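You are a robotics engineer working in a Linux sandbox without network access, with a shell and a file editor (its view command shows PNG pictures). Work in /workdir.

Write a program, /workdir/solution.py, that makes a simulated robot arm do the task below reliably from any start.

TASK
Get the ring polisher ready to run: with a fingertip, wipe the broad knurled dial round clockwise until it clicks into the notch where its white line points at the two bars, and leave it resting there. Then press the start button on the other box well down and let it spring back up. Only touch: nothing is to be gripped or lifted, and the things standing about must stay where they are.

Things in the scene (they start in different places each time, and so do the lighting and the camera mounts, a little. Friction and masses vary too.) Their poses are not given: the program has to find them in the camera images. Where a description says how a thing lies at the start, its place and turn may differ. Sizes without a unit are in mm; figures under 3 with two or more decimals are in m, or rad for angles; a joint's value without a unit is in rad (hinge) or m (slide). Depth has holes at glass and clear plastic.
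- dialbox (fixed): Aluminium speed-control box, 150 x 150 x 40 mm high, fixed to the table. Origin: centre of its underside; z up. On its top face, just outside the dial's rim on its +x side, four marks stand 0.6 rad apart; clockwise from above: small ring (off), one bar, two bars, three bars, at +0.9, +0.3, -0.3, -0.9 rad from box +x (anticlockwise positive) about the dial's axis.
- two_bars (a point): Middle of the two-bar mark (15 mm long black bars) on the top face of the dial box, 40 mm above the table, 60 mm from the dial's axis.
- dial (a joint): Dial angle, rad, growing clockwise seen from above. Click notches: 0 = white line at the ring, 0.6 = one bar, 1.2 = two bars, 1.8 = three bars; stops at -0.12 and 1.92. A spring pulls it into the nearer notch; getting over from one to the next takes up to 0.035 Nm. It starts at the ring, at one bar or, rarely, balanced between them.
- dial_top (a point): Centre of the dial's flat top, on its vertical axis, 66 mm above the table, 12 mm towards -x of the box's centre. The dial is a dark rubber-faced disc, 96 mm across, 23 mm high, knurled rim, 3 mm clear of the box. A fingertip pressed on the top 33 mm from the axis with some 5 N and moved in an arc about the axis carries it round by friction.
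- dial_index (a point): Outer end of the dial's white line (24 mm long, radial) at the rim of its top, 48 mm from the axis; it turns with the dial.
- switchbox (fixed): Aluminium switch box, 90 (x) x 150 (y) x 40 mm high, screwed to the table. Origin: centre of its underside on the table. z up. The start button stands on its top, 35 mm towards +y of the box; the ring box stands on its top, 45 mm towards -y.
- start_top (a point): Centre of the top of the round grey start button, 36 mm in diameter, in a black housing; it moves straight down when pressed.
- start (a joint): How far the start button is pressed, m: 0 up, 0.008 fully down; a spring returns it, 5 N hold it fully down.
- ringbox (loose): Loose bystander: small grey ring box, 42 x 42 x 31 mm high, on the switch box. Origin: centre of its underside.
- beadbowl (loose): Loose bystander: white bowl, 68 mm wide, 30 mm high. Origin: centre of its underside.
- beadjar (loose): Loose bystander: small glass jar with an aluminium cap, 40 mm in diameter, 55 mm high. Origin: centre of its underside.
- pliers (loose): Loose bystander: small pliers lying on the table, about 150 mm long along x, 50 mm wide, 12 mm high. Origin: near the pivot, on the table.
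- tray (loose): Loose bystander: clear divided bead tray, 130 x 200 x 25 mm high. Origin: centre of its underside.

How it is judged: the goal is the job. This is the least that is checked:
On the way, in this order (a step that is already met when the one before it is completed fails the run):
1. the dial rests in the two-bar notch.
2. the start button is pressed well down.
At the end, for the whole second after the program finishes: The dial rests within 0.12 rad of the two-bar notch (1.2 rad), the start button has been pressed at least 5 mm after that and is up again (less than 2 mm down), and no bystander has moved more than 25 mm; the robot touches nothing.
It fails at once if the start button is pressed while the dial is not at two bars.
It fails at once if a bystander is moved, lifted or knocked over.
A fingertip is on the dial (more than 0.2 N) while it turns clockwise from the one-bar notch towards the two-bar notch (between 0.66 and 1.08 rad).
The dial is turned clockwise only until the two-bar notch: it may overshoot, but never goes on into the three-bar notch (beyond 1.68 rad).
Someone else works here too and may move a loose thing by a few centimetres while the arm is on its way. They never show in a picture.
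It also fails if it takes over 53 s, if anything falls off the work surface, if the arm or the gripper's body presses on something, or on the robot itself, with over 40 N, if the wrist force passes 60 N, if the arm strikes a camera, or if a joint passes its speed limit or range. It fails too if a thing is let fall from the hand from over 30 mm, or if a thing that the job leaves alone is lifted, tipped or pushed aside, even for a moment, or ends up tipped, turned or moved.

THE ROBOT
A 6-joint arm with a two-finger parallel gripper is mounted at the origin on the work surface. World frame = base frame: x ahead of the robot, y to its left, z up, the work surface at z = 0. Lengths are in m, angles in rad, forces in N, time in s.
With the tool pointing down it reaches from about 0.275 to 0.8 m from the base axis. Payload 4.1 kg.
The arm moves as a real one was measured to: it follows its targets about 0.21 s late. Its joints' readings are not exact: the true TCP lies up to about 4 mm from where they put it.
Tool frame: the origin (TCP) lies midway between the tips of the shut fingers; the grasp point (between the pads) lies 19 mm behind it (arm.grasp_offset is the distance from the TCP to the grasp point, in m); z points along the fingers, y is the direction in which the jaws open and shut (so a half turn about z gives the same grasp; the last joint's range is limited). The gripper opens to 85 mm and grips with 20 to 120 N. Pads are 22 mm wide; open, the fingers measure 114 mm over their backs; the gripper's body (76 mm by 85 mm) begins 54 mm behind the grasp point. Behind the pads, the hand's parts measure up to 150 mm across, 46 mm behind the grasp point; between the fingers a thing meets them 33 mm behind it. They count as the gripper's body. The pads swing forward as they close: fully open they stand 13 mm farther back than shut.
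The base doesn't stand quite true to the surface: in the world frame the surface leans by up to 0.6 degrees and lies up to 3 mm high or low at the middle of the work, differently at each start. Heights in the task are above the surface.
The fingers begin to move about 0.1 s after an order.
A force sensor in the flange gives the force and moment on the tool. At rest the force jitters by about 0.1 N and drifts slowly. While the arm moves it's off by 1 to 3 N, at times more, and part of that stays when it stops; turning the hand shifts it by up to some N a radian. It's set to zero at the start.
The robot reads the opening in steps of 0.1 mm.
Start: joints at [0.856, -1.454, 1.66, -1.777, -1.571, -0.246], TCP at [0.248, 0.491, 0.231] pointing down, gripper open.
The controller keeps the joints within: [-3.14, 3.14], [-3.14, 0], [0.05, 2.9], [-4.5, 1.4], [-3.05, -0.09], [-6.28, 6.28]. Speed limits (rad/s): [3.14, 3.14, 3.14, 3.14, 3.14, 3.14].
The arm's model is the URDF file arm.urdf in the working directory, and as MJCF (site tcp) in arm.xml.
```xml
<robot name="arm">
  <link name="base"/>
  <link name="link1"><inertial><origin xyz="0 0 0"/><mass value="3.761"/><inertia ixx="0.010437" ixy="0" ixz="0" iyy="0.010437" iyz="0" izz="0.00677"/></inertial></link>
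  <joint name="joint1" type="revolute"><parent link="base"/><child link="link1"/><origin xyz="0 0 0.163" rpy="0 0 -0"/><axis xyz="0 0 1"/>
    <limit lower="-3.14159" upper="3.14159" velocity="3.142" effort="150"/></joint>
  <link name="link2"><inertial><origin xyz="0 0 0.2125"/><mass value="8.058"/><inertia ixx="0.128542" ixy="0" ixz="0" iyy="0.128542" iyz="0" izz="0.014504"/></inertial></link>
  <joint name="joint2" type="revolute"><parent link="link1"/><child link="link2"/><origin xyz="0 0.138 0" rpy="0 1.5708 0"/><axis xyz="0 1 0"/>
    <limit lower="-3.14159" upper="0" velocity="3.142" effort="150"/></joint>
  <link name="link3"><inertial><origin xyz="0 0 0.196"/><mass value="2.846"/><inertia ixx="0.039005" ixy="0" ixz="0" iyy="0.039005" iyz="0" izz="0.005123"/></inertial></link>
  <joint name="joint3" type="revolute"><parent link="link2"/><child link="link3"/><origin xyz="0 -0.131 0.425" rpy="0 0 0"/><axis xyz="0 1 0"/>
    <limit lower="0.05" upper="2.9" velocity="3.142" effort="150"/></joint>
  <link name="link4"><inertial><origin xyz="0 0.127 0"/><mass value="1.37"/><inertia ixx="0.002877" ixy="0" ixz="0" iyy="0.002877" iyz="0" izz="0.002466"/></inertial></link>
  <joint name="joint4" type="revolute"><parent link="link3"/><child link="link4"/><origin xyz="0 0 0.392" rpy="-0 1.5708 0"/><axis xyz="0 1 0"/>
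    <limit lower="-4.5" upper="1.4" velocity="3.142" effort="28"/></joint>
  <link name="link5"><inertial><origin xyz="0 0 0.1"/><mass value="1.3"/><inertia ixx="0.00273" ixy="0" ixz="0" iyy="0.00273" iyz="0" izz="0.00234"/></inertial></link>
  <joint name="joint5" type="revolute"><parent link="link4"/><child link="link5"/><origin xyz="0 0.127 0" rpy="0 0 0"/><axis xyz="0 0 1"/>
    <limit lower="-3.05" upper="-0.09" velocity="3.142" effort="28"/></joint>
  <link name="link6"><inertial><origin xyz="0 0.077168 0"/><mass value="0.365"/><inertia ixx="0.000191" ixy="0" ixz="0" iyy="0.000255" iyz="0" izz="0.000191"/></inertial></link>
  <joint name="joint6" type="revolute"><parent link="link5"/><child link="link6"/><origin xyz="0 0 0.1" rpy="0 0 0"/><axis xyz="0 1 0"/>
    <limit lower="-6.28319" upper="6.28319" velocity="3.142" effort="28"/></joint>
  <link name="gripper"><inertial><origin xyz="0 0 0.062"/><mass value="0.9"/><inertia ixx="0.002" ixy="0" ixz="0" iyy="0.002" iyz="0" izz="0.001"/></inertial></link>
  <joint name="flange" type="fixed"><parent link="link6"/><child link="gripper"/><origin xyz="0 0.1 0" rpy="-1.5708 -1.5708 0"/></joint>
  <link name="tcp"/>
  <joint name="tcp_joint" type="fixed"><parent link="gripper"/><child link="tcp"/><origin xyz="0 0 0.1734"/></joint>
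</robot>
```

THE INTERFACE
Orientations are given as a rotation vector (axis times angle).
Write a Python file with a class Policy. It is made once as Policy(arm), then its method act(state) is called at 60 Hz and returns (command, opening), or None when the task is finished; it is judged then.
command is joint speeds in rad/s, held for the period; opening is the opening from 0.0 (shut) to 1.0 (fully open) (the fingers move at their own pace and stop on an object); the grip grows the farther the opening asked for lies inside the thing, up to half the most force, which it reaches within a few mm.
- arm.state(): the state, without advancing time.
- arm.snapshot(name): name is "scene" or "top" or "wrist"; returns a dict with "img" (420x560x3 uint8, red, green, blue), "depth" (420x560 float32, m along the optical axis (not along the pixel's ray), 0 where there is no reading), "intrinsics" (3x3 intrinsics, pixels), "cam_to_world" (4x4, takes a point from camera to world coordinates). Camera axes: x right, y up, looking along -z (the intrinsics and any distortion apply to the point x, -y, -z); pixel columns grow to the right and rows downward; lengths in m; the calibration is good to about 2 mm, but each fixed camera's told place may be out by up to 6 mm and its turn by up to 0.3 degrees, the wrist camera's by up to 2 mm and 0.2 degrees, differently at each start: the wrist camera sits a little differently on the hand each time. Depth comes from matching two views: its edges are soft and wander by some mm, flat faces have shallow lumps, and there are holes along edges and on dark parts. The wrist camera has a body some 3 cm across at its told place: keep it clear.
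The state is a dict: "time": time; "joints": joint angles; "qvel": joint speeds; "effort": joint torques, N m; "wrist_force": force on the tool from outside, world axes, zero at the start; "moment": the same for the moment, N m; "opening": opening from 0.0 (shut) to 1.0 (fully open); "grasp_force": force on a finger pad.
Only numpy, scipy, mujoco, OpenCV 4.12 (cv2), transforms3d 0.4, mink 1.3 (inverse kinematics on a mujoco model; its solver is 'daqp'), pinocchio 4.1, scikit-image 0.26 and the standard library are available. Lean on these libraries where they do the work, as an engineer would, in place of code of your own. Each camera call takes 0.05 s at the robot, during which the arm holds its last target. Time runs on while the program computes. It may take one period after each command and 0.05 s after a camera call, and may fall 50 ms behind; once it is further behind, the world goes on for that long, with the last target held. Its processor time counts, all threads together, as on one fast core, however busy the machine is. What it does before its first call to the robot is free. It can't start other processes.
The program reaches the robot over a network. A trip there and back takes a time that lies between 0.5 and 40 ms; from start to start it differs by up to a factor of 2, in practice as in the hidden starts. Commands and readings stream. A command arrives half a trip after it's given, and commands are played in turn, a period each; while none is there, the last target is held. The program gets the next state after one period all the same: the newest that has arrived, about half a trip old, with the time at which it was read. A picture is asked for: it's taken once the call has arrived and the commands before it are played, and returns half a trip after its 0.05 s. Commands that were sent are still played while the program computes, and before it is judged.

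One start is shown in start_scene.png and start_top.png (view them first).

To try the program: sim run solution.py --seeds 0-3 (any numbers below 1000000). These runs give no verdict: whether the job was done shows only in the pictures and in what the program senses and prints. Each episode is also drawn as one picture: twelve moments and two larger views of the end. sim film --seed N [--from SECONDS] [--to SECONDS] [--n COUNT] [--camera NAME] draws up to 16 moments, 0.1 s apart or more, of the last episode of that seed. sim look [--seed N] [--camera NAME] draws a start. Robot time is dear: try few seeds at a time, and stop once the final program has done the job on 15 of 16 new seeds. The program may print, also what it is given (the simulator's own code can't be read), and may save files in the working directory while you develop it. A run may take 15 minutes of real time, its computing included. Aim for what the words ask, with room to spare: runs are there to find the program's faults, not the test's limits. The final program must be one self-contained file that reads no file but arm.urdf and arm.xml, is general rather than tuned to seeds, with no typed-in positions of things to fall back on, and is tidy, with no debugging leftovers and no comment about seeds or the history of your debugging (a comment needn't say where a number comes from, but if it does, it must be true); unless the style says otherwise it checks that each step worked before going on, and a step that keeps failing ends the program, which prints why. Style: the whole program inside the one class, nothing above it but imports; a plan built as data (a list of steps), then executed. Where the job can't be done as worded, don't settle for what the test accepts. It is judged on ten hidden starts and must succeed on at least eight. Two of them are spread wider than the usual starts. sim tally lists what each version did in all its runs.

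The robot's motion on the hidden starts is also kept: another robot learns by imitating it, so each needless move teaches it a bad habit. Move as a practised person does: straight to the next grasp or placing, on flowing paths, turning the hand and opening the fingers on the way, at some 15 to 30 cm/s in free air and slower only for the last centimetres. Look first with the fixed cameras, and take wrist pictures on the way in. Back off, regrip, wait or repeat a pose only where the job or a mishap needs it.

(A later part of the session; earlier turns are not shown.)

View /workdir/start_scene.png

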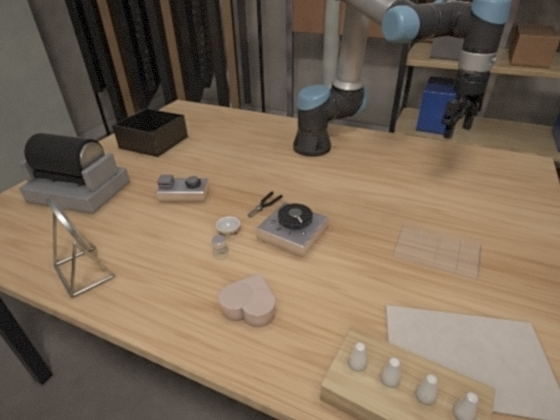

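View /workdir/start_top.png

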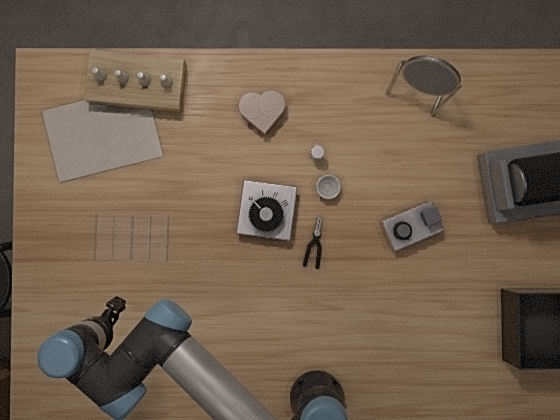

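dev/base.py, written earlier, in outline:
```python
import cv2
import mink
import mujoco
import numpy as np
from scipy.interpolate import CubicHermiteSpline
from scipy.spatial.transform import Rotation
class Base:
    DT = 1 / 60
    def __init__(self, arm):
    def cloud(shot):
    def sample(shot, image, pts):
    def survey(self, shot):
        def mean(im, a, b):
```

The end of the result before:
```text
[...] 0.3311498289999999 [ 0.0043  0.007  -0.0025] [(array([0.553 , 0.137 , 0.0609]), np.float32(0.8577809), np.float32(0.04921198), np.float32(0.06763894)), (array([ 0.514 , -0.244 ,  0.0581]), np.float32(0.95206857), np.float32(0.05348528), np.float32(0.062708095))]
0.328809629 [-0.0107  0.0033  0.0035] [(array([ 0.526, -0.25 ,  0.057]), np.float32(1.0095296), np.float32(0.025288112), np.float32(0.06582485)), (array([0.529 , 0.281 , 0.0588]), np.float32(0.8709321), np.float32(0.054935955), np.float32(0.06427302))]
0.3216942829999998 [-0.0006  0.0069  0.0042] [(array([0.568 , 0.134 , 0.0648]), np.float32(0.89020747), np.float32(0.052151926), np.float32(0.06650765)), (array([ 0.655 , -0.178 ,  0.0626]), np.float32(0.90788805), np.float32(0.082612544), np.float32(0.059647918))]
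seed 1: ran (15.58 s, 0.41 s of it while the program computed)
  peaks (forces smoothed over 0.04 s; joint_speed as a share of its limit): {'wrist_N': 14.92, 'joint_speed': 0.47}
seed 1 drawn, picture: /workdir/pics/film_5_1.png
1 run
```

```bash
cd /workdir; cat > dev/c.py <<'E'
import pickle,glob,numpy as np,cv2
np.set_printoptions(precision=4,suppress=True,linewidth=200)
log,shots=pickle.load(open(sorted(glob.glob('data/x_*'))[-1],'rb'));L=np.array(log)
for r in L[::6]: print('%.2f'%r[0],np.round(r[1:4]*1e3,1),np.round((r[5:8]-r[1:4])*1e3,2),np.round(r[9:12],1),round(r[15],2))
ims=[s[2]['img'][...,::-1] for s in shots[1:]]
while len(ims)%3: ims.append(ims[0]*0)
cv2.imwrite('dev/m.png',np.vstack([np.hstack(ims[i:i+3]) for i in range(0,len(ims),3)]))
E
python dev/c.py; python -c "import matplotlib"
```

View /workdir/dev/m.png

```text
0.00 [248.5 490.7 231.3] [-0.  0.  0.] [0. 0. 0.] 1.0
0.51 [248.7 489.9 231.2] [-0.23  0.7   0.1 ] [0.1 0.4 0.3] 1.0
0.61 [249.9 486.4 230.7] [-1.32  4.06  0.59] [-0.   0.3 -0.5] 0.86
0.71 [252.6 478.2 229.5] [-3.58 10.93  1.57] [-0.2  0.5 -0.8] 0.69
0.81 [257.2 464.  227.5] [-6.89 21.04  3.  ] [-0.2  0.7  0.4] 0.51
0.91 [264.  443.3 224.5] [-10.91  33.61   4.86] [-0.4  2.  -0.6] 0.33
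1.01 [273.1 415.6 220.5] [-15.31  47.66   6.95] [-1.1  0.4  0.8] 0.14
1.11 [284.4 381.2 215.5] [-19.73  62.25   9.2 ] [-1.9  1.5 -0.5] 0.0
1.21 [297.7 340.5 209.6] [-23.84  76.51  11.45] [-0.5  1.2 -1.6] 0.0
1.31 [312.8 294.3 203. ] [-27.41  89.67  13.58] [-1.9  1.3  2.3] 0.0
1.41 [329.4 243.8 195.7] [-30.29 101.12  15.43] [ 0.1  1.1 -0.2] 0.0
1.51 [347.1 189.9 187.9] [-32.39 110.43  16.85] [-1.9  0.6  0.7] 0.0
1.61 [365.3 134.2 179.9] [-33.73 117.31  17.74] [-3.8  3.8 -2.2] 0.0
1.71 [383.8  78.  171.8] [-34.29 121.58  18.08] [-3.7 -1.2 -1.3] 0.0
1.81 [401.9  22.8 163.8] [-34.09 123.06  17.97] [-3.6  1.5  2. ] 0.0
1.91 [419.2 -30.1 156.2] [-33.18 121.54  17.55] [-2.   0.6  1.8] 0.0
2.01 [435.3 -79.4 149.1] [-31.64 116.86  16.92] [-3.3 -1.4 -1. ] 0.0
2.11 [ 449.9 -123.8  142.6] [-29.51 109.05  16.04] [-5.2  0.  -0.6] 0.0
2.26 [ 462.6 -162.5  137.1] [-20.44  76.72  11.71] [-1.7 -1.3 -0.2] 0.0
2.36 [ 473.1 -194.7  132.4] [-20.96  73.57  11.16] [-5.2 -0.5  1. ] 0.0
2.46 [ 481.5 -220.   128.8] [-19.12  65.72  10.15] [-5.3 -1.  -0.1] 0.0
2.61 [ 487.5 -238.5  126.1] [-12.78  43.1    6.66] [-5.8 -0.3  1.5] 0.0
2.71 [ 491.5 -250.6  124.4] [-10.63  35.1    5.4 ] [-5.4 -2.3  0.7] 0.0
2.86 [ 493.6 -257.1  123.4] [-5.56 18.19  2.78] [-5.1 -0.7 -1. ] 0.0
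2.96 [ 494.4 -259.5  123.1] [-3.54 11.35  1.68] [-7.2 -1.   0.2] 0.0
3.06 [ 494.5 -259.8  123. ] [-1.79  5.67  0.85] [-5.9 -1.1 -0.2] 0.0
3.16 [ 494.5 -259.8  123. ] [-0.8   2.45  0.34] [-5.6 -0.7 -0.2] 0.0
3.26 [ 494.5 -259.8  123. ] [-0.34  1.01  0.12] [-5.6 -0.1 -0. ] 0.0
3.36 [ 494.5 -259.8  123. ] [-0.14  0.41  0.03] [-6.6  0.  -0.1] 0.0
3.46 [ 494.5 -259.8  123. ] [-0.06  0.16  0.01] [-6.2 -0.5  0.3] 0.0
3.56 [ 494.5 -259.8  123. ] [-0.02  0.07  0.01] [-6.  -0.3  0. ] 0.0
3.72 [ 494.5 -259.8  121.2] [-0.01  0.01  1.8 ] [-6.3 -0.3  0.1] 0.0
3.82 [ 494.5 -259.8  114.1] [ 0.03 -0.02  8.48] [-5.5 -0.1 -0. ] 0.0
3.92 [ 494.5 -259.8  102.1] [ 0.09 -0.07 17.65] [-6.8  0.2  0.2] 0.0
4.02 [ 494.5 -259.8   88.6] [ 0.15 -0.12 24.22] [-6.5 -0.2  0.1] 0.0
4.12 [ 494.5 -259.8   78. ] [ 0.19 -0.16 24.69] [-5.5 -0.7  1.1] 0.0
4.22 [ 494.5 -259.8   72.7] [ 0.14 -0.12 18.6 ] [-6.  -1.1  0.1] 0.0
4.32 [ 494.5 -259.8   72. ] [ 0.03 -0.04  9.96] [-5.4 -0.8 -0.4] 0.0
4.42 [ 494.5 -259.8   72. ] [ 0.01 -0.03  4.42] [-5.7 -0.8  0.4] 0.0
4.52 [ 494.5 -259.8   72. ] [-0.03  0.03  1.78] [-5.5 -0.5  0.2] 0.0
4.62 [ 494.5 -259.8   72. ] [-0.02  0.02  0.71] [-5.9 -0.6  0.2] 0.0
4.72 [ 494.5 -259.8   72. ] [-0.02  0.01  0.34] [-6.1 -0.3  0.1] 0.0
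4.87 [ 494.5 -259.8   71.6] [-0.    0.    0.52] [-5.7 -0.5  0.3] 0.0
4.97 [ 494.5 -259.8   71.2] [0.   0.   0.73] [-6.3 -0.7  0.2] 0.0
5.07 [ 494.5 -259.8   70.8] [ 0.   -0.    0.82] [-6.2 -0.8  0.5] 0.0
5.17 [ 494.5 -259.8   70.4] [-0.    0.    0.86] [-6.1 -0.3  0.3] 0.0
5.27 [ 494.5 -259.8   70. ] [-0.   -0.    0.87] [-6.1 -0.   0.4] 0.0
5.37 [ 494.5 -259.8   69.6] [-0.    0.    0.88] [-6.  -0.2  0.8] 0.0
5.47 [ 494.5 -259.8   69.2] [-0.01  0.    0.88] [-6.3 -0.2  0.6] 0.0
5.57 [ 494.5 -259.8   68.8] [-0.01  0.    0.88] [-5.7 -0.1  0.9] 0.0
5.67 [ 494.5 -259.8   68.4] [-0.    0.    0.88] [-6.4 -0.6  0.5] 0.0
5.77 [ 494.5 -259.8   68. ] [-0.    0.01  0.88] [-6.5 -0.2  0.4] 0.0
5.87 [ 494.5 -259.8   67.6] [-0.   -0.    0.89] [-5.7 -0.4  0.6] 0.0
5.97 [ 494.5 -259.8   67.2] [-0.    0.    0.89] [-6.7 -0.2  0.4] 0.0
6.07 [ 494.5 -259.8   66.8] [-0.   -0.    0.88] [-6.2 -0.5  0.4] 0.0
6.17 [ 494.5 -259.8   66.4] [-0.    0.01  0.88] [-6.3 -0.7  0.3] 0.0
6.27 [ 494.5 -259.8   66. ] [-0.01  0.    0.88] [-6.5 -0.2  0.4] 0.0
6.37 [ 494.5 -259.8   65.6] [-0.   -0.    0.88] [-6.6 -0.6 -0. ] 0.0
6.47 [ 494.5 -259.8   65.2] [-0.    0.    0.88] [-6.3 -0.1  0.1] 0.0
6.57 [ 494.5 -259.8   64.8] [-0.   -0.    0.88] [-6.  -0.1  0.2] 0.0
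6.67 [ 494.5 -259.8   64.4] [-0.   -0.    0.89] [-6.2 -0.5  0.9] 0.0
6.77 [ 494.5 -259.8   64. ] [-0.   -0.    0.89] [-6.  -0.5  0.6] 0.0
6.87 [ 494.5 -259.8   63.6] [ 0.01 -0.03  0.93] [-7.2  0.2  3.8] 0.0
6.97 [ 494.5 -259.8   63.6] [ 0.03 -0.21  0.84] [-9.7  0.7  9.5] 0.0
7.07 [ 494.5 -259.8   63.6] [ 0.04 -0.31  0.8 ] [-11.    1.2  11.7] 0.0
7.17 [ 494.5 -259.8   63.6] [ 0.04 -0.34  0.77] [-11.7   1.1  12.9] 0.0
7.27 [ 494.5 -259.8   63.6] [ 0.04 -0.37  0.76] [-11.8   1.3  13.5] 0.0
7.37 [ 494.5 -259.8   63.6] [ 0.04 -0.38  0.76] [-12.3   1.4  13.8] 0.0
7.47 [ 494.5 -259.8   63.6] [ 0.04 -0.37  0.76] [-12.    1.2  14.1] 0.0
7.57 [ 494.5 -259.8   63.6] [ 0.04 -0.38  0.76] [-12.5   1.5  13.7] 0.0
7.67 [ 494.5 -259.8   63.6] [ 0.04 -0.37  0.76] [-12.2   1.3  13.8] 0.0
7.82 [ 494.4 -259.6   63.6] [ 0.09 -0.54  0.76] [-12.2   1.3  14. ] 0.0
7.92 [ 494.2 -259.    63.6] [ 0.28 -1.13  0.76] [-12.    0.9  13.3] 0.0
8.02 [ 494.  -257.9   63.6] [ 0.55 -1.91  0.78] [-10.2   0.4  12.6] 0.0
8.12 [ 493.7 -256.6   63.6] [ 0.82 -2.75  0.78] [-7.7 -1.  10.5] 0.0
8.22 [ 493.4 -254.9   63.6] [ 1.07 -3.49  0.8 ] [-4.1 -1.4  7.3] -0.0
8.32 [ 493.1 -253.1   63.6] [ 1.23 -4.03  0.81] [-2.2 -2.4  6.2] -0.0
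8.42 [ 493.  -251.2   63.6] [ 1.21 -4.43  0.82] [-0.5 -2.5  6. ] 0.0
8.52 [ 493.  -249.2   63.6] [ 1.03 -4.71  0.82] [-1.1 -2.8  5.7] 0.0
8.62 [ 493.1 -247.2   63.6] [ 0.78 -4.82  0.82] [-0.8 -2.7  5.1] 0.0
8.72 [ 493.3 -245.3   63.6] [ 0.54 -4.76  0.82] [-1.1 -3.2  5. ] 0.0
8.82 [ 493.6 -243.7   63.6] [ 0.33 -4.51  0.82] [-1.  -3.6  5.6] 0.0
8.92 [ 493.9 -242.3   63.6] [ 0.2  -4.08  0.81] [-1.7 -2.8  5.2] 0.0
9.02 [ 494.2 -241.2   63.6] [ 0.17 -3.49  0.81] [-0.9 -3.2  4.9] 0.0
9.12 [ 494.4 -240.5   63.6] [ 0.24 -2.77  0.81] [-0.9 -3.2  5.5] 0.0
9.22 [ 494.5 -240.2   63.6] [ 0.41 -1.91  0.81] [-0.7 -3.   5.7] 0.0
9.32 [ 494.5 -240.2   63.6] [ 0.6  -1.17  0.8 ] [-1.1 -2.7  5.1] 0.0
9.42 [ 494.5 -240.2   63.6] [ 0.69 -0.8   0.81] [-1.1 -2.8  5.4] 0.0
9.52 [ 494.5 -240.2   63.6] [ 0.73 -0.63  0.8 ] [-1.  -3.   5.5] 0.0
9.62 [ 494.5 -240.2   63.6] [ 0.75 -0.56  0.8 ] [-0.9 -2.8  5.4] 0.0
9.72 [ 494.5 -240.2   63.6] [ 0.76 -0.54  0.8 ] [-0.6 -3.2  5.3] 0.0
9.82 [ 494.5 -240.2   63.6] [ 0.77 -0.54  0.8 ] [-0.9 -3.   5.3] 0.0
9.97 [ 494.5 -240.2   64.7] [ 0.77 -0.54 -0.35] [-0.9 -3.2  5.2] 0.0
10.07 [ 494.5 -240.2   70.8] [ 0.54 -0.35 -6.31] [-3.4 -1.2  1.9] -0.0
10.17 [ 494.5 -240.2   82. ] [ -0.07   0.05 -15.81] [-6.1 -0.3  0.4] 0.0
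10.27 [ 494.5 -240.2   95.2] [ -0.08   0.05 -23.12] [-5.2 -1.   0.1] 0.0
10.37 [ 494.5 -240.2  106.3] [  0.01  -0.02 -24.71] [-5.8 -0.9  0. ] 0.0
10.47 [ 494.5 -240.2  112.4] [  0.14  -0.12 -19.68] [-5.7 -0.7 -0.1] 0.0
10.57 [ 494.5 -240.2  113.6] [  0.21  -0.17 -11.15] [-6.  -0.3 -0.7] 0.0
10.67 [ 494.5 -240.2  113.6] [ 0.18 -0.15 -4.99] [-6.4 -0.4  0.4] 0.0
10.77 [ 494.5 -240.2  113.6] [ 0.11 -0.08 -2.06] [-6.1 -0.5 -0.3] 0.0
10.87 [ 494.5 -240.2  113.6] [ 0.04 -0.03 -0.83] [-6.3 -0.3 -0.3] 0.0
11.02 [ 494.5 -239.4  113.6] [-0.04 -0.84 -0.21] [-5.9 -0.4 -0.1] 0.0
11.12 [ 494.9 -234.2  113.6] [-0.38 -5.79 -0.15] [-5.8 -0.7 -0.2] 0.0
11.22 [ 495.7 -221.7  113.8] [ -1.09 -16.4   -0.21] [-5.9 -0.8  0.4] 0.0
11.32 [ 497.1 -200.4  114. ] [ -2.12 -31.75  -0.41] [-6.1  0.3  0.5] 0.0
11.42 [ 499.1 -169.9  114.3] [ -3.16 -49.93  -0.54] [-5.4 -1.3 -1.2] 0.0
11.52 [ 501.7 -130.9  114.7] [ -4.1  -68.69  -0.71] [-5.8 -3.  -0.4] 0.0
11.62 [504.8 -84.7 115.1] [ -4.73 -86.08  -0.85] [-8.1 -2.3 -0.4] 0.0
11.72 [508.2 -33.5 115.6] [  -4.97 -100.45   -0.95] [-5.7 -4.   0.7] 0.0
11.82 [511.7  20.4 116.2] [  -4.87 -110.6    -1.05] [-5.2 -0.1  0.6] 0.0
11.92 [515.3  74.2 116.7] [  -4.48 -115.76   -1.07] [-5.9 -0.1  1.2] 0.0
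12.02 [518.7 125.4 117.2] [  -3.98 -115.49   -1.14] [-2.4 -2.3 -0.7] 0.0
12.12 [521.8 171.6 117.7] [  -3.37 -109.79   -0.96] [-5.1  0.8 -1.6] 0.0
12.22 [524.3 210.7 118.1] [ -2.77 -98.96  -0.74] [-4.7  0.1  2. ] 0.0
12.32 [526.4 241.2 118.4] [ -2.2  -83.82  -0.52] [-5.5 -0.9 -1.2] 0.0
12.42 [527.8 262.5 118.6] [ -1.67 -65.71  -0.34] [-6.7 -0.7  2. ] 0.0
12.52 [528.6 275.  118.7] [ -1.18 -46.46  -0.2 ] [-7.1  0.8  2.7] 0.0
12.62 [528.9 280.2 118.8] [ -0.72 -28.39  -0.12] [-5.2  0.4  0.8] 0.0
12.72 [529.  281.  118.8] [ -0.36 -14.24  -0.08] [-6.8 -0.9  1.4] 0.0
12.82 [529.  281.  118.8] [-0.17 -6.18 -0.03] [-5.5 -0.1  0.1] 0.0
12.92 [529.  281.  118.8] [-0.09 -2.53 -0.04] [-5.7 -0.4  0.6] 0.0
13.02 [529.  281.  118.8] [-0.02 -1.01 -0.02] [-6.  -1.2  0.1] 0.0
13.12 [529.  281.  118.8] [-0.02 -0.4  -0.02] [-5.7 -0.6  0.2] 0.0
13.27 [529.  281.  117.3] [-0.01 -0.1   1.41] [-5.9 -0.4 -0. ] 0.0
13.37 [529.  281.  110.4] [ 0.04 -0.03  8.04] [-5.6 -0.6  0.8] 0.0
13.47 [529.  281.   98.8] [ 0.12  0.02 17.02] [-6.  -1.1  1.2] 0.0
13.57 [529.  281.   87.2] [ 0.17  0.05 22.1 ] [-6.  -0.9  1.3] 0.0
13.67 [529.  281.   80.2] [ 0.15  0.05 19.49] [-4.9 -0.3  0.2] 0.0
13.77 [529.  281.   78.8] [ 0.08  0.02 11.64] [-5.2 -0.6 -0.2] 0.0
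13.87 [529.  281.   78.8] [-0.03 -0.01  5.24] [-5.4 -0.2 -0.5] 0.0
13.97 [529.  281.   78.8] [-0.04 -0.02  2.16] [-6.4 -0.3 -0.2] 0.0
14.07 [529.  281.   78.8] [-0.03 -0.02  0.86] [-6.1 -0.7  0.6] 0.0
14.17 [529.  281.   78.8] [-0.02 -0.01  0.34] [-5.7 -0.6  0.6] 0.0
Traceback (most recent call last):
  File "<string>", line 1, in <module>
    import matplotlib
ModuleNotFoundError: No module named 'matplotlib'
```

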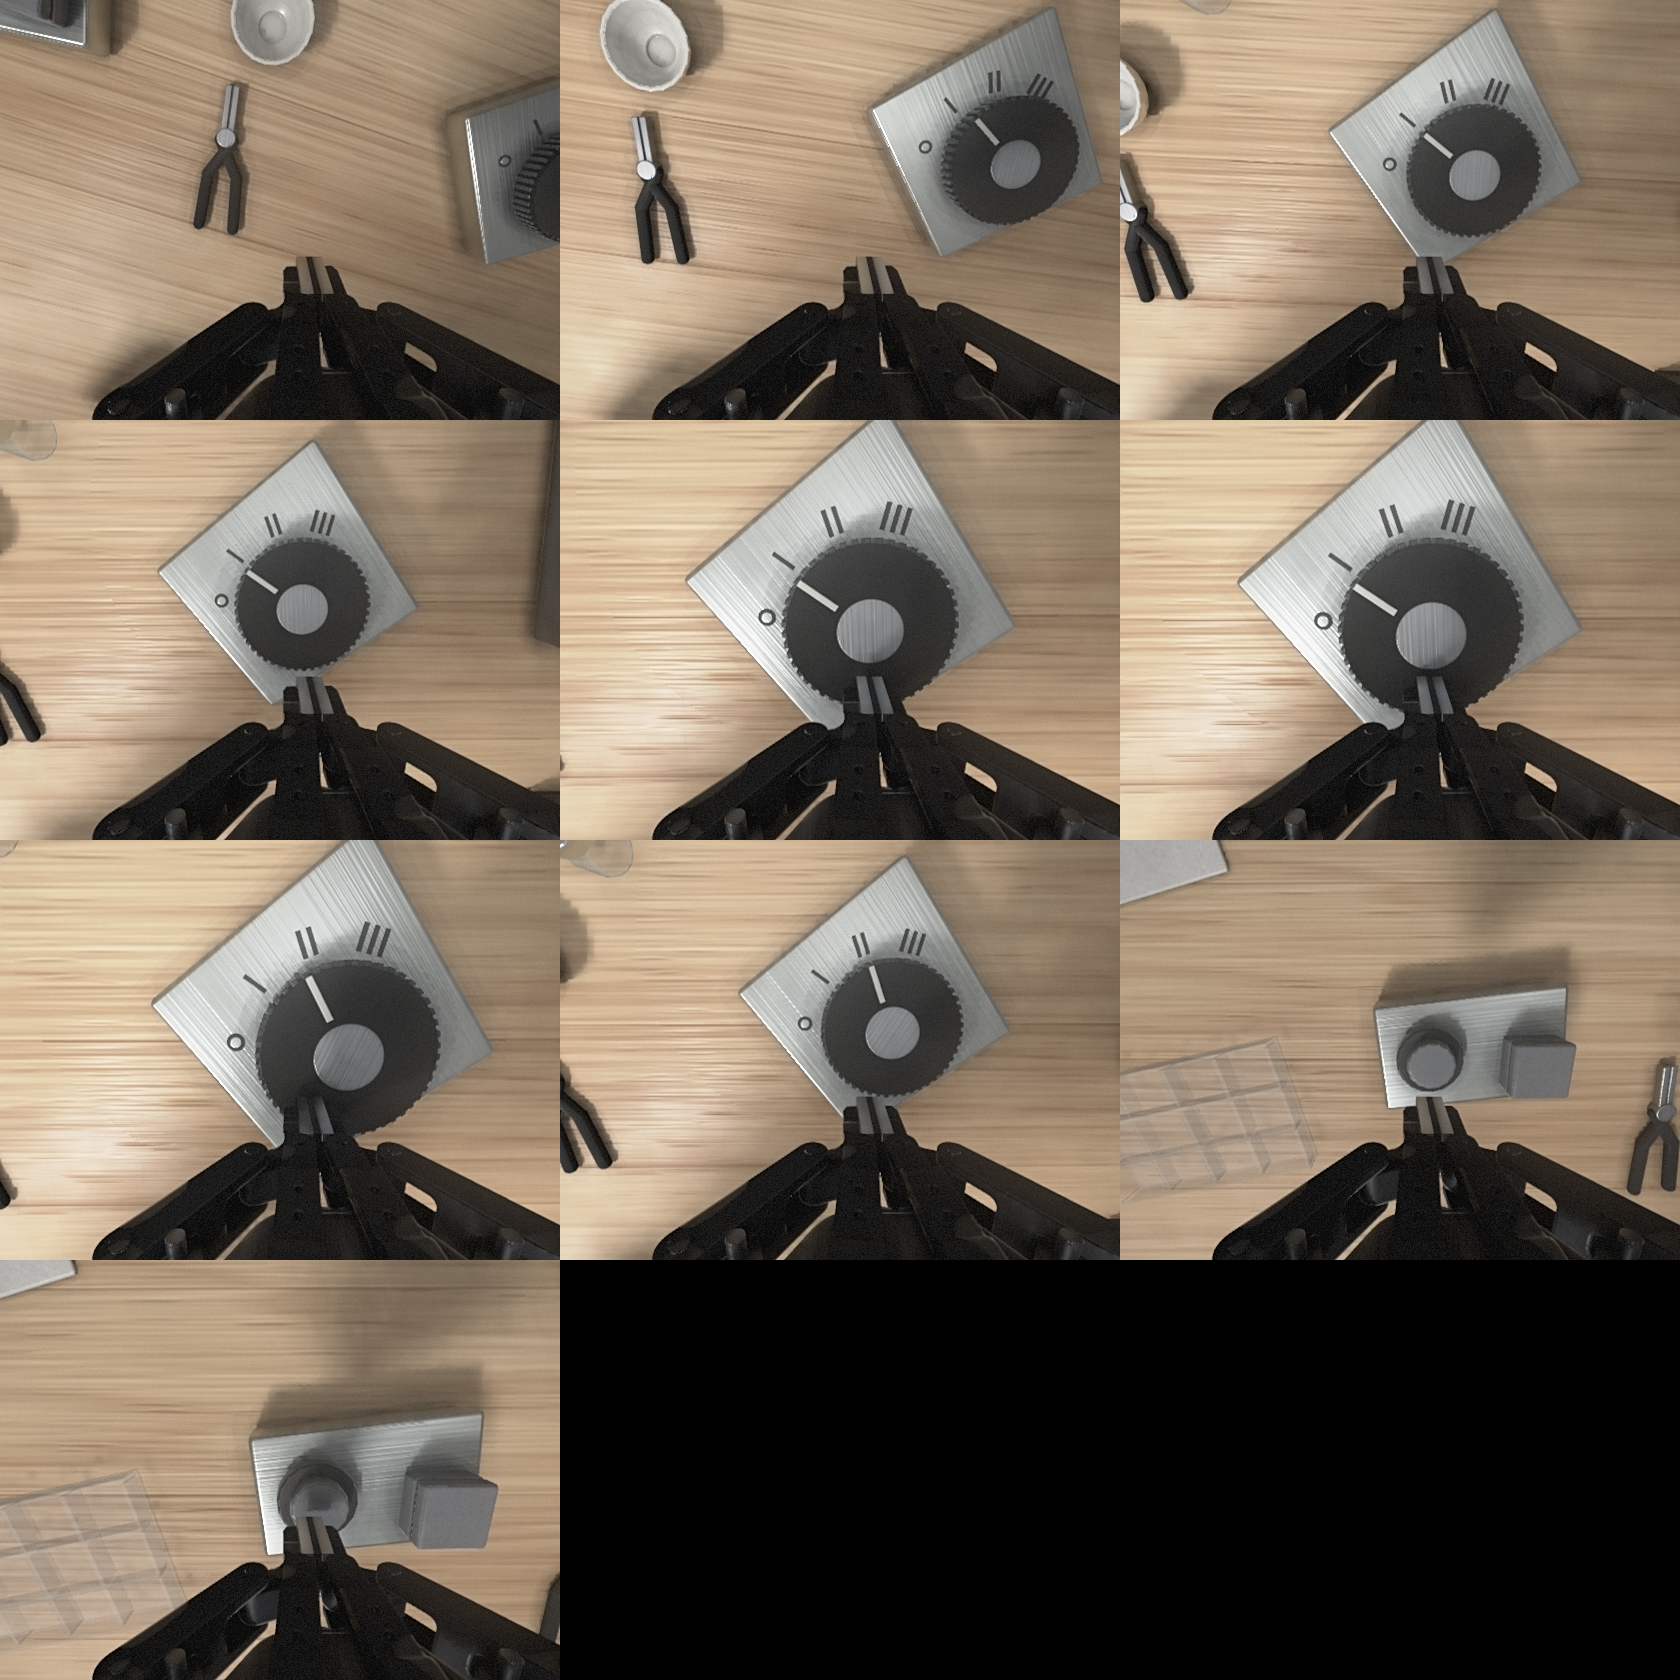

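```bash
cd /workdir; cat > dev/d.py <<'E'
import sys,pickle,glob,time; sys.path.insert(0,'dev')
from base import *
np.set_printoptions(precision=1,suppress=True,linewidth=200)
log,shots=pickle.load(open(sorted(glob.glob('data/x_*'))[-1],'rb'))
b=Base(None);(d,*_),(bt,*_)=b.survey(shots[0][2])
ims=[]
for i,(t,n,s) in enumerate(shots):
    if i<2: continue
    c=d if i<9 else bt
    P=b.cloud(s);ok=s['depth']>0;r=np.hypot(P[...,0]-c[0],P[...,1]-c[1]);ok&=P[...,2]<.075
    print(i,s['cam_to_world'][:3,3]*1e3,np.array([np.median(P[...,2][ok&(r>a)&(r<a+.004)])*1e3 for a in np.arange(0,.064,.004)]))
    z=np.median(P[...,2][ok&(r<.012)])
    x,y=np.mgrid[.08:-.08:400j,.08:-.08:400j]
    pts=np.dstack([x+c[0],y+c[1],x*0+z])
    if i in(2,4,7,9,10):
        im=b.sample(s,s['img'].astype(np.float32),pts)[...,::-1]
        h=b.sample(s,np.where(s['depth']>0,P[...,2],0).astype(np.float32),pts)
        h=cv2.applyColorMap(np.clip((np.nan_to_num(h)-.03)/.045*255,0,255).astype(np.uint8),cv2.COLORMAP_TURBO)
        ims.append(np.vstack([np.nan_to_num(im).astype(np.uint8),h]))
cv2.imwrite('dev/m.png',np.hstack(ims))
E
python dev/d.py
```

View /workdir/dev/m.png

```text
2 [ 538.9 -124.4  282. ] [64.7 64.7 64.5 64.4 64.4 64.3 64.2 64.2 63.9 62.8 62.8 61.5 39.6 38.6 38.3 38.2]
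3 [ 562.8 -202.4  271.5] [64.7 64.9 64.7 64.6 64.6 64.6 64.5 64.5 64.3 63.8 63.7 62.3 40.2 38.9 38.5 38.4]
4 [ 574.7 -241.7  266.1] [65.2 65.1 65.  64.9 64.9 64.8 64.7 64.6 64.5 64.3 63.9 63.3 44.3 39.2 38.7 38.6]
5 [ 574.7 -241.8  215.4] [65.3 65.3 65.2 65.  65.  64.9 64.9 64.7 64.6 64.3 64.  63.4 46.9 39.2 38.8 38.6]
6 [ 574.7 -242.   207.4] [65.2 65.1 65.1 65.  64.9 64.9 64.8 64.6 64.6 64.3 63.9 63.4 50.8 39.1 38.7 38.5]
7 [ 575.1 -222.6  207.6] [65.1 65.1 65.  64.9 64.8 64.8 64.7 64.6 64.5 64.  63.8 63.3 47.1 39.  38.6 38.4]
8 [ 574.7 -222.3  255.9] [65.1 65.1 65.  64.8 64.8 64.7 64.6 64.6 64.5 64.2 63.8 63.  42.3 39.2 38.7 38.5]
9 [609.2 298.6 261.8] [62.7 62.6 62.2 61.7 57.3 50.6 43.6 39.6 38.8 38.3 38.1 37.6 33.9 14.2 -0.8 -0.9]
10 [609.2 298.9 222.1] [63.1 62.9 62.3 61.8 60.6 50.8 47.5 39.6 38.8 38.3 38.2 37.8 35.9 21.1 -0.6 -0.9]
```

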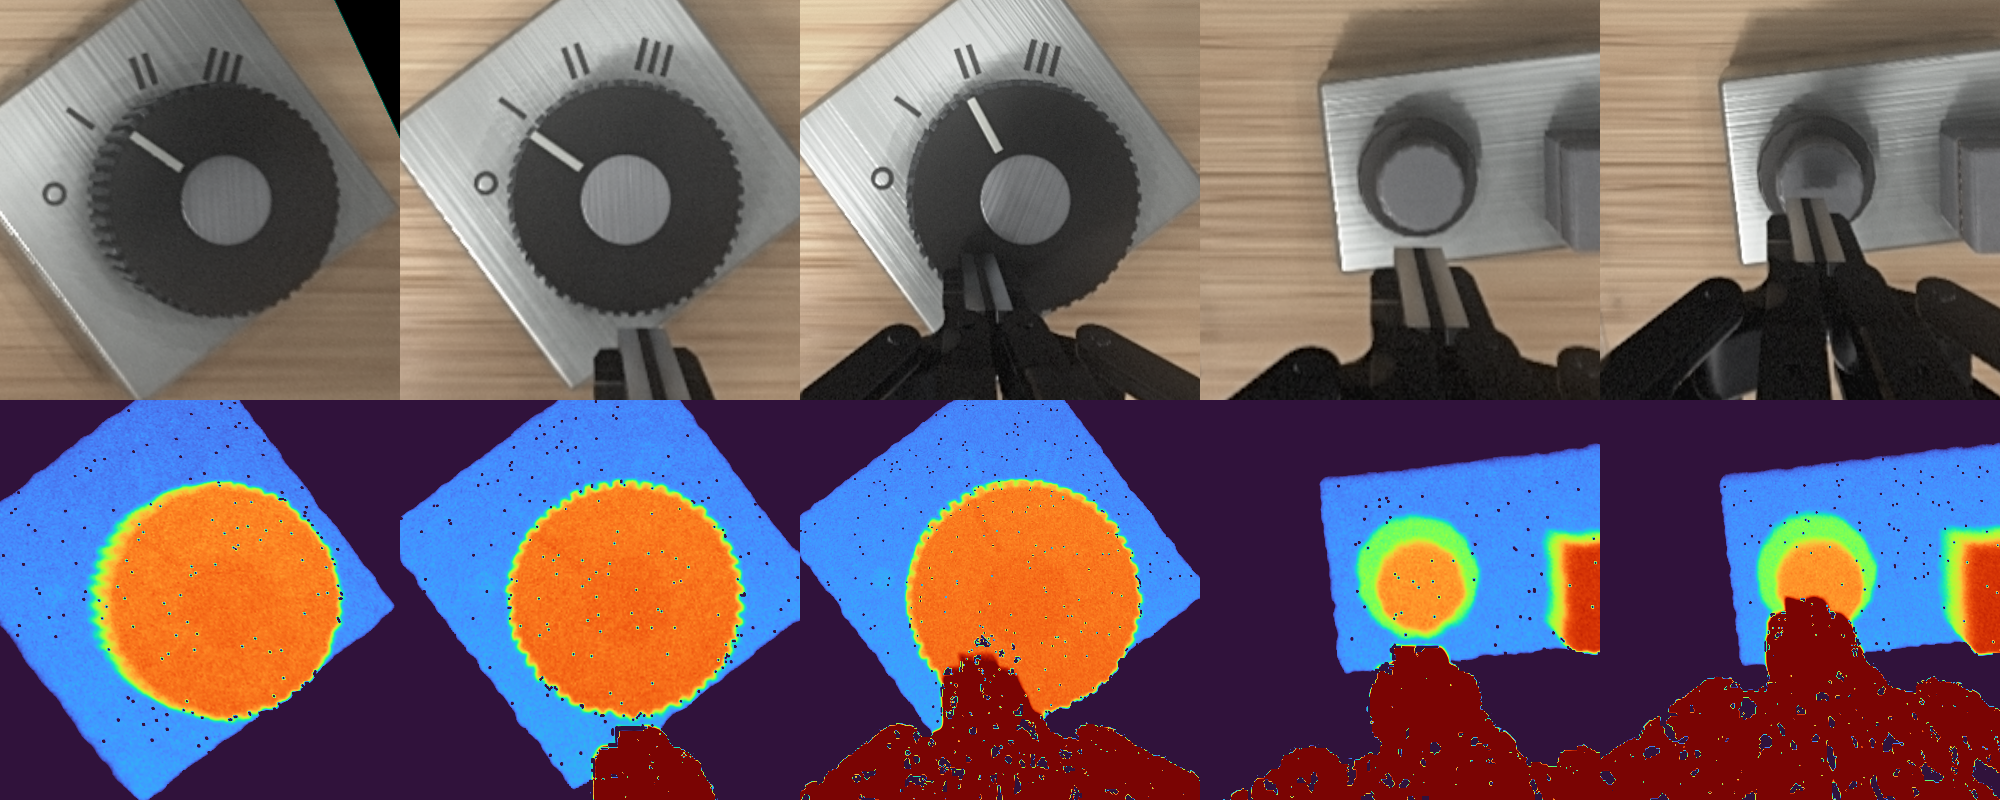

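```bash
cd /workdir; cat > solution.py <<'E'
from collections import Counter, deque

import cv2
import mink
import mujoco
import numpy as np
from scipy.interpolate import BPoly
from scipy.spatial.transform import Rotation


class Policy:
    """Wipes the dial round to two bars with the shut fingertips, then presses start.

    The hand always points down, so a pose is (x, y, z, yaw). Yaw is the heading
    of tool x, the side on which the wrist camera sits. Steps that move the arm
    are generators of poses, one per period; a step that fails raises Failed.
    """

    class Failed(Exception):
        """A step did not work; the message says why."""

    DT = 1 / 60
    TRIES = 3

    # The things (m, rad). Heights are above the table.
    BOX_TOP = 0.040
    BOX_HALF = 0.075
    DIAL_TOP = 0.066
    DIAL_OFFSET = 0.012      # from the dial's axis to the box's centre, along box x
    RING_MARK = 0.9          # bearing of the white line from box x at dial angle 0
    TWO_BARS = 1.2
    BUTTON_TOP = 0.064
    BUTTON_STROKE = 0.008
    DISC_RADIUS = 0.018      # both the button and the dial's bright hub

    # Motion (m, rad, s, N).
    CRUISE = 0.27
    ACCELERATION = 0.7
    CREEP = 0.005            # speed at which a hard surface is met
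    CREEP_GAP = 0.003
    WIPE_RADIUS = 0.033
    WIPE_FORCE = 6.0
    TOUCH_FORCE = 2.0
    PRESS_FORCE = 8.0
    BUMP_FORCE = 15.0
    UP = np.array([0.0, 0.0, 1.0])

    def __init__(self, arm):
        cv2.setNumThreads(1)
        self.arm = arm
        model = mujoco.MjModel.from_xml_path("arm.xml")
        self.commanded = mink.Configuration(model)
        self.measured = mink.Configuration(model)
        self.task = mink.FrameTask("tcp", "site", position_cost=1.0, orientation_cost=0.5)
        self.limits = [mink.ConfigurationLimit(model),
                       mink.VelocityLimit(model, {f"joint{i}": 2.5 for i in range(1, 7)})]

        self.pose = None                 # commanded pose
        self.stride = np.zeros(4)        # its change in the last period
        self.hand = None                 # measured pose
        self.forces = deque(maxlen=20)   # recent vertical force readings
        self.force_zero = 0.0
        self.dial = None                 # centre of the dial's top
        self.box_yaw = None
        self.button = None               # centre of the button's top
        self.touch_offset = 0.0          # height as felt minus height as seen

        # Each step: name, action, the step to resume from if it fails.
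        plan = [
            ("find the boxes", self.survey, "find the boxes"),
            ("reach the dial", self.reach_dial, "reach the dial"),
            ("touch the dial", self.touch_dial, "reach the dial"),
            ("wipe to two bars", self.wipe_dial, "reach the dial"),
            ("leave the dial", self.leave_dial, "reach the dial"),
            ("reach the button", self.reach_button, "reach the button"),
            ("press the button", self.press_button, "reach the button"),
            ("release the button", self.release_button, "reach the button"),
        ]
        self.path = None                 # the move under way; it may span two steps
        self.poses = self.execute(plan)

    # ------------------------------------------------------------ execution

    def act(self, state):
        self.hand = self.pose_at(self.measured, state["joints"])
        self.forces.append(state["wrist_force"][2])
        if self.pose is None:
            self.pose = self.pose_at(self.commanded, state["joints"])
        pose = next(self.poses, None)
        if pose is None:
            return None
        self.stride, self.pose = pose - self.pose, pose
        turn = mink.SO3.from_matrix(Rotation.from_euler("xz", [np.pi, pose[3]]).as_matrix())
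        self.task.set_target(mink.SE3.from_rotation_and_translation(turn, pose[:3]))
        speeds = mink.solve_ik(self.commanded, [self.task], self.DT, "daqp",
                               damping=1e-8, limits=self.limits)
        self.commanded.integrate_inplace(speeds, self.DT)
        return speeds, 0.0

    def execute(self, plan):
        names = [name for name, _, _ in plan]
        failures = Counter()
        index = 0
        while index < len(plan):
            name, action, resume = plan[index]
            try:
                yield from action() or ()
                index += 1
            except self.Failed as why:
                failures[name] += 1
                print(f"Could not {name}: {why}.")
                yield from self.back_off()
                if failures[name] == self.TRIES:
                    print(f"Giving up: '{name}' failed {self.TRIES} times.")
                    return
                index = names.index(resume)
        print("Done: the dial is at two bars and the start button was pressed.")

    # ---------------------------------------------------------------- steps

    def survey(self):
        """Find the dial and the button in the top camera's picture."""
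        shot = self.arm.snapshot("top")
        cell = 0.003
        xy = np.dstack(np.mgrid[0.15:0.9:cell, -0.7:0.7:cell])
        plane = self.table_plane(shot, xy[::6, ::6])
        table = xy @ plane[:2] + plane[2]
        grey, z = self.view(shot, xy, table + self.BUTTON_TOP)
        shade = np.log(grey + 10)

        def level(height):
            return np.where(np.isnan(z), 0.5, np.abs(z - table - height) < 0.011)

        def find(what, height, top, dark, box):
            """A raised disc with a bright middle and a dark ring, on a box's top."""
            def mean(image, radii):
                return self.ring_mean(image, radii, cell)
            contrast = np.minimum(mean(shade, (0, 0.014)), mean(shade, box)) - mean(shade, dark)
            score = mean(level(height), top) * mean(level(self.BOX_TOP), box) * contrast
            best = np.unravel_index(score.argmax(), score.shape)
            if score[best] < 0.2:
                raise self.Failed(f"the {what} is not in the top camera's picture")
            return np.r_[xy[best], table[best] + height]

        self.dial = find("dial", self.DIAL_TOP, (0, 0.042), (0.023, 0.044), (0.054, 0.062))
        self.button = find("button", self.BUTTON_TOP, (0, 0.015), (0.019, 0.024), (0.030, 0.038))
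        self.box_yaw = self.box_heading(shot, tolerance=0.012)

    def reach_dial(self):
        """Come down over the dial opposite its marks, so the wrist camera sees them."""
        outward = np.arctan2(self.dial[1], self.dial[0])
        yaw = self.box_yaw + np.clip(self.wrap(outward - self.box_yaw), -0.6, 0.6) + 0.45
        yaw = outward + self.wrap(yaw - outward)

        def goal():
            return np.r_[self.rim_point(yaw) + self.CREEP_GAP * self.UP, yaw]

        yield from self.follow(self.swing(goal), until=lambda: self.overlooks(self.dial))
        shot = self.arm.snapshot("wrist")
        self.dial = self.locate_disc(shot, self.dial, "dial")
        self.box_yaw = self.box_heading(shot, tolerance=0.005)
        yield from self.follow(self.path)

    def touch_dial(self):
        """Creep down to the dial's top and lean on it lightly."""
        self.force_zero = np.median(self.forces)
        yield from self.creep(self.TOUCH_FORCE, floor=self.dial[2] - 0.008)
        self.touch_offset = self.hand[2] - self.dial[2]
        rise = self.hand[2] - 0.0004 - self.pose[2]
        for _ in range(4):
            yield self.pose + [0, 0, rise / 4, 0]

    def wipe_dial(self):
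        """Carry the dial clockwise; the hand turns with it, so the tip does not slip."""
        for stroke in range(self.TRIES + 1):
            turn = self.TWO_BARS - self.dial_angle(self.arm.snapshot("wrist"))
            if turn < 0.1:
                return
            if stroke < self.TRIES:
                yield from self.arc(turn + 0.03)
        raise self.Failed("the dial does not follow the fingertip")

    def leave_dial(self):
        """Set off for the button, checking on the way up that the dial stays in its notch."""
        yield from self.follow(self.swing(self.button_goal),
                               until=lambda: self.hand[2] > self.dial[2] + 0.018)
        angle = self.dial_angle(self.arm.snapshot("wrist"))
        if abs(angle - self.TWO_BARS) > 0.12:
            raise self.Failed(f"it rests at {angle:.2f} rad, not at two bars")

    def reach_button(self):
        """Come down on the middle of the button and push it most of the way in."""
        yield from self.follow(self.path or self.swing(self.button_goal),
                               until=lambda: self.overlooks(self.button))
        self.button = self.locate_disc(self.arm.snapshot("wrist"), self.button, "button")
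        yield from self.follow(self.path, until=lambda: self.button_depth() > -0.003)
        self.force_zero = np.median(self.forces)
        yield from self.follow(self.path)

    def press_button(self):
        """Push on until the button is felt to bottom out."""
        bottom = self.button[2] + self.touch_offset - self.BUTTON_STROKE
        yield from self.creep(self.PRESS_FORCE, floor=bottom - 0.006)
        if self.button_depth() < 0.006:
            raise self.Failed(f"it stopped after {1000 * self.button_depth():.1f} mm")

    def release_button(self):
        """Lift the finger off and see that the button has sprung back."""
        yield from self.rise_to(self.button[2] + 0.06)
        top = self.top_height(self.arm.snapshot("wrist"), self.button, "button")
        if top < self.button[2] - 0.002:
            raise self.Failed("it has not sprung back")

    def back_off(self):
        """After a failure: come to a halt and rise clear of the boxes."""
        self.path = None
        stride = self.stride.copy()
        stride[2] = max(stride[2], 0.0)
        for share in np.linspace(1, 0, 12):
            yield self.pose + share * stride
        if self.dial is not None:
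            yield from self.rise_to(max(self.pose[2], self.dial[2] + 0.08))

    # --------------------------------------------------------------- motion

    def swing(self, goal):
        """One flowing move up, across and down to goal(), which may shift on the way."""
        start, end = self.pose, goal()

        def above(pose, height):
            return np.r_[pose[:2], max(pose[2], end[2] + height)]

        behind = -0.025 * self.heading(end[3])   # keeps the goal in front of the fingers
        knots = np.array([start[:3], above(start, 0.04), above(start, 0.08),
                          above(end, 0.13) + behind, above(end, 0.06), above(end, 0.03), end[:3]])
        points = BPoly(knots[:, None], [0, 1])(np.linspace(0, 1, 400))
        along = np.r_[0, np.cumsum(np.linalg.norm(np.diff(points, axis=0), axis=1))]
        length = along[-1]
        cruise = min(self.CRUISE, 0.1 + np.linalg.norm(end[:2] - start[:2]))
        done = speed = 0.0
        eased, shift = np.zeros(4), np.zeros(4)
        while done < length:
            speed = min(speed + self.ACCELERATION * self.DT, cruise,
                        self.CREEP + 3.5 * (length - done))
            done += speed * self.DT
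            eased += 0.2 * (goal() - end - eased)
            shift += 0.2 * (eased - shift)
            turned = self.ease(done / max(length - 0.05, length / 2))
            place = [np.interp(done, along, axis) for axis in points.T]
            yield np.r_[place, start[3] + turned * (end[3] - start[3])] + shift

    def follow(self, path, until=lambda: False):
        """Go along a path to its end, or until a condition holds; stop at a bump."""
        self.path = path
        before = np.median(self.forces)
        for pose in path:
            yield pose
            if self.forces[-1] - before > self.BUMP_FORCE:
                raise self.Failed("the hand met something on the way")
            if until():
                return

    def creep(self, force, floor):
        """Go slowly down until the fingertip is pushed back with the given force."""
        while self.push() < force:
            if self.pose[2] < floor:
                raise self.Failed("nothing firm was felt where it should be")
            yield self.pose - [0, 0, self.CREEP * self.DT, 0]

    def arc(self, turn):
        """Go clockwise about the dial's axis while holding the wiping force."""
        start = self.pose
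        spoke = start[:3] - self.dial
        periods = int((0.6 + 0.9 * turn) / self.DT)
        for period in range(1, periods + 10):   # the extra periods let the arm catch up
            angle = turn * self.ease(period / periods)
            place = self.dial + Rotation.from_euler("z", -angle).apply(spoke)
            climb = 0.00015 * np.clip(self.push() - self.WIPE_FORCE, -6, 20)
            yield np.r_[place[:2], self.pose[2] + climb * self.DT, start[3] - angle]

    def rise_to(self, height):
        """Go straight up, and let the arm arrive."""
        start = self.pose
        periods = int((0.3 + 5 * (height - start[2])) / self.DT)
        for period in range(1, periods + 12):
            yield start + [0, 0, (height - start[2]) * self.ease(period / periods), 0]

    def rim_point(self, yaw):
        """Where on the dial's top the tip stands when the hand faces the axis at this yaw."""
        return self.dial - self.WIPE_RADIUS * self.heading(yaw)

    def button_goal(self):
        drop = self.BUTTON_STROKE - 0.002 - self.touch_offset
        return np.r_[self.button - drop * self.UP, np.arctan2(self.button[1], self.button[0])]

    def button_depth(self):
        return self.button[2] + self.touch_offset - self.hand[2]

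    def overlooks(self, point):
        """Whether the hand is where the wrist camera has a close, clear view of a point."""
        offset = self.hand[:3] - point
        return np.hypot(*offset[:2]) < 0.085 and offset[2] > 0.045

    def push(self):
        """Upward force on the fingertip."""
        return np.mean(list(self.forces)[-2:]) - self.force_zero

    # ----------------------------------------------------------- perception

    def locate_disc(self, shot, guess, what):
        """Centre of the dial's hub (by brightness) or the button's top (by height)."""
        cell, radius = 0.001, self.DISC_RADIUS
        top = self.top_height(shot, guess, what)
        xy = guess[:2] + np.dstack(np.mgrid[-0.05:0.05:cell, -0.05:0.05:cell])
        grey, z = self.view(shot, xy, top)
        image = np.log(grey + 10) if what == "dial" else np.abs(z - top) < 0.003
        score = (self.ring_mean(image, (radius - 0.005, radius), cell)
                 - self.ring_mean(image, (radius, radius + 0.005), cell))
        score[np.linalg.norm(xy - guess[:2], axis=2) > 0.027] = 0
        best = np.unravel_index(score.argmax(), score.shape)
        if score[best] < 0.25:
            raise self.Failed(f"the wrist camera does not make out the {what}")
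        near = np.linalg.norm(xy - xy[best], axis=2) < 0.7 * radius
        return np.r_[xy[best], np.median(z[near & (np.abs(z - top) < 0.004)])]

    def top_height(self, shot, guess, what):
        """Height of the flat top at about the given point."""
        xy = guess[:2] + np.dstack(np.mgrid[-0.012:0.012:25j, -0.012:0.012:25j])
        _, z = self.view(shot, xy, guess[2])
        z = z[np.abs(z - guess[2]) < 0.015]
        if z.size < 50:
            raise self.Failed(f"the wrist camera does not see the {what}")
        return np.percentile(z, 75)

    def box_heading(self, shot, tolerance):
        """Heading of the dial box's x axis, from its square outline, off-centre of the dial."""
        bearings, spokes = self.spokes(np.arange(0.055, 0.125, 0.002))
        level = self.dial[2] - self.DIAL_TOP + self.BOX_TOP
        _, z = self.view(shot, self.dial[:2] + spokes, level)
        seen = 1.0 * (np.abs(z - level) < tolerance) - (z < level - tolerance)
        inside = np.abs(spokes - [self.DIAL_OFFSET, 0]).max(axis=2) < self.BOX_HALF
        match = np.fft.irfft(np.fft.rfft(seen) * np.fft.rfft(2.0 * inside - 1).conj()).sum(axis=0)
        if match.max() < 0.5 * max(np.abs(seen).sum(), 1):
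            raise self.Failed("the dial box's outline is not clear")
        return bearings[match.argmax()]

    def dial_angle(self, shot):
        """The dial's angle, clockwise from the ring mark, read off its white line."""
        bearings, spokes = self.spokes(np.arange(0.027, 0.043, 0.001))
        grey, z = self.view(shot, self.dial[:2] + spokes, self.dial[2])
        grey[z > self.dial[2] + 0.008] = 0   # hidden by the fingers
        bright = np.percentile(grey, 30, axis=0)
        angles = self.RING_MARK - self.wrap(bearings - self.box_yaw)
        in_range = (angles > -0.3) & (angles < 2.1)
        bright, angles = bright[in_range], angles[in_range]
        rubber, white = np.median(bright), bright.max()
        if white < 1.4 * rubber + 10:
            raise self.Failed("the dial's white line is not visible")
        line = (bright > (rubber + white) / 2) & (np.abs(angles - angles[bright.argmax()]) < 0.15)
        return angles[line].mean()

    def table_plane(self, shot, xy):
        """Coefficients (a, b, c) of the table top, z = a x + b y + c."""
        _, z = self.view(shot, xy, 0.0)
        valid = np.abs(z) < 0.03
        terms, z = np.c_[xy[valid], np.ones(valid.sum())], z[valid]
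        plane = np.array([0, 0, np.median(z)])
        for tolerance in (0.02, 0.01, 0.006):
            near = np.abs(terms @ plane - z) < tolerance
            plane = np.linalg.lstsq(terms[near], z[near], rcond=None)[0]
        return plane

    @staticmethod
    def view(shot, xy, height):
        """Brightness and surface height (NaN if unknown) on the rays to a grid of points."""
        camera = shot["cam_to_world"]
        points = np.dstack([xy, np.broadcast_to(height, xy.shape[:2])])
        project = shot["intrinsics"] @ np.diag([1, -1, -1]) @ np.linalg.inv(camera)[:3]
        rays = cv2.transform(points, project)
        pixels = (rays[..., :2] / rays[..., 2:]).astype(np.float32)
        grey = cv2.cvtColor(shot["img"], cv2.COLOR_RGB2GRAY)
        grey = cv2.remap(grey, pixels, None, cv2.INTER_LINEAR).astype(np.float32)
        depth = cv2.remap(shot["depth"], pixels, None, cv2.INTER_NEAREST)
        z = camera[2, 3] + (points[..., 2] - camera[2, 3]) * depth / rays[..., 2]
        return grey, np.where(depth > 0, z, np.nan)

    @staticmethod
    def ring_mean(image, radii, cell):
        """Mean of a grid image over a ring about each cell."""
        reach = int(radii[1] / cell)
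        distance = cell * np.hypot(*np.mgrid[-reach:reach + 1, -reach:reach + 1])
        ring = (distance >= radii[0]) & (distance < radii[1])
        return cv2.filter2D(image.astype(np.float32), -1, ring / ring.sum())

    @staticmethod
    def spokes(radii):
        """Bearings round the circle, and the xy offsets at each radius and bearing."""
        bearings = np.linspace(0, 2 * np.pi, 480, endpoint=False)
        return bearings, radii[:, None, None] * np.c_[np.cos(bearings), np.sin(bearings)]

    # -------------------------------------------------------------- helpers

    @staticmethod
    def pose_at(configuration, joints):
        configuration.update(joints)
        frame = configuration.get_transform_frame_to_world("tcp", "site").as_matrix()
        return np.r_[frame[:3, 3], np.arctan2(frame[1, 0], frame[0, 0])]

    @staticmethod
    def heading(yaw):
        return np.array([np.cos(yaw), np.sin(yaw), 0.0])

    @staticmethod
    def wrap(angle):
        return (angle + np.pi) % (2 * np.pi) - np.pi

    @staticmethod
    def ease(share):
        share = min(share, 1.0)
        return share * share * (3 - 2 * share)
E
cat > dev/tail.py <<'E'

import pickle, time
_P = Policy
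class Policy(_P):
    def __init__(s, arm):
        s.log=[]; s.shots=[]; s.ev=[]
        class A:
            def snapshot(_, n):
                sh=arm.snapshot(n); s.shots.append((s.t,n,sh)); return sh
        super().__init__(A())
    def execute(s, plan):
        def w(n,a):
            def f():
                s.ev.append((s.t,n)); return a()
            return f
        return super().execute([(n,w(n,a),r) for n,a,r in plan])
    def dial_angle(s,sh):
        a=super().dial_angle(sh); print('t%.2f angle %.3f'%(s.t,a),end='; '); return a
    def locate_disc(s,sh,g,w):
        p=super().locate_disc(sh,g,w); print(w,np.round(p,3),'corr',np.round((p-g)*1e3,1),end='; '); return p
    def box_heading(s,sh,tolerance):
        a=super().box_heading(sh,tolerance); print('yaw %.3f'%s.wrap(a),end='; '); return a
    def act(s, st):
        s.t=st['time']; r=super().act(st)
        s.log.append(np.r_[s.t,s.pose,s.hand,st['wrist_force'],s.push()])
        if r is None:
            L=np.array(s.log); e=s.ev+[(s.t,'end')]
            for (a,n),(b,_) in zip(e,e[1:]):
                k=(L[:,0]>=a)&(L[:,0]<=b)
                if n[:4] in('wipe',): print('wipe F min/med/max',np.round(np.percentile(L[k,12],[0,50,100]),1),end='; ')
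            print('off %.1f depth %.1f'%(s.touch_offset*1e3,(s.button[2]+s.touch_offset-L[L[:,0]>e[-4][0],7].min())*1e3),[round(a,1) for a,_ in e])
            pickle.dump((s.log,s.shots,s.ev),open('/workdir/data/r_%d.pkl'%time.time_ns(),'wb'))
        return r
E
cat > dev/e.py <<'E'
import sys,pickle,glob,time; sys.path.insert(0,'.')
from solution import *
np.set_printoptions(precision=4,suppress=True,linewidth=200)
class A:
    def snapshot(s,n): return s.s
a=A();p=Policy(a)
for f in sorted(glob.glob('data/g_*')):
    a.s=pickle.load(open(f,'rb'))['top'];t=time.process_time();p.survey();print(round(time.process_time()-t,3),p.dial,p.button,p.wrap(p.box_yaw),p.dial_angle(a.s))
log,shots=pickle.load(open(sorted(glob.glob('data/x_*'))[-1],'rb'))
a.s=shots[0][2];p.survey();d=p.dial;b=p.button
for i in range(2,9):
    t=time.process_time();s=shots[i][2];p.dial=p.locate_disc(s,d,'dial');p.box_yaw=p.box_heading(s,.005);print(p.dial,p.box_yaw,p.dial_angle(s),time.process_time()-t)
for i in (9,10): print(p.locate_disc(shots[i][2],b,'button'))
E
python dev/e.py
```

```text
0.21 [ 0.558  -0.22    0.0739] [0.588  0.098  0.0723] 0.3403392041388944 0.5923857193359995
0.202 [0.552  0.137  0.0673] [ 0.513  -0.241   0.0622] -0.4712388980384681 0.5914507215224313
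0.2 [ 0.525  -0.25    0.0629] [0.531  0.281  0.0634] 0.6414085001079162 0.5727507652510632
0.199 [0.57   0.134  0.0708] [ 0.657  -0.178   0.0663] -0.6152285613280011 -0.06211275016187414
[ 0.526  -0.26    0.0647] 0.6544984694978735 0.5989307040309783 0.01326212800000004
[ 0.526  -0.26    0.0648] 0.6414085001079161 0.5858407346410207 0.012082692999999978
[ 0.526  -0.26    0.0652] 0.667588438887831 0.6185656581159145 0.012067876999999783
[ 0.526  -0.26    0.0653] 0.667588438887831 0.6185656581159145 0.012175265999999851
[ 0.526  -0.26    0.0652] 0.667588438887831 0.6054756887259569 0.012265270999999967
[ 0.526  -0.26    0.0651] 0.6806784082777885 1.0832595714594044 0.01201653200000008
[ 0.526  -0.26    0.0651] 0.667588438887831 1.227249234748937 0.012172904000000262
[0.534  0.273  0.0626]
[0.534  0.274  0.0627]
```

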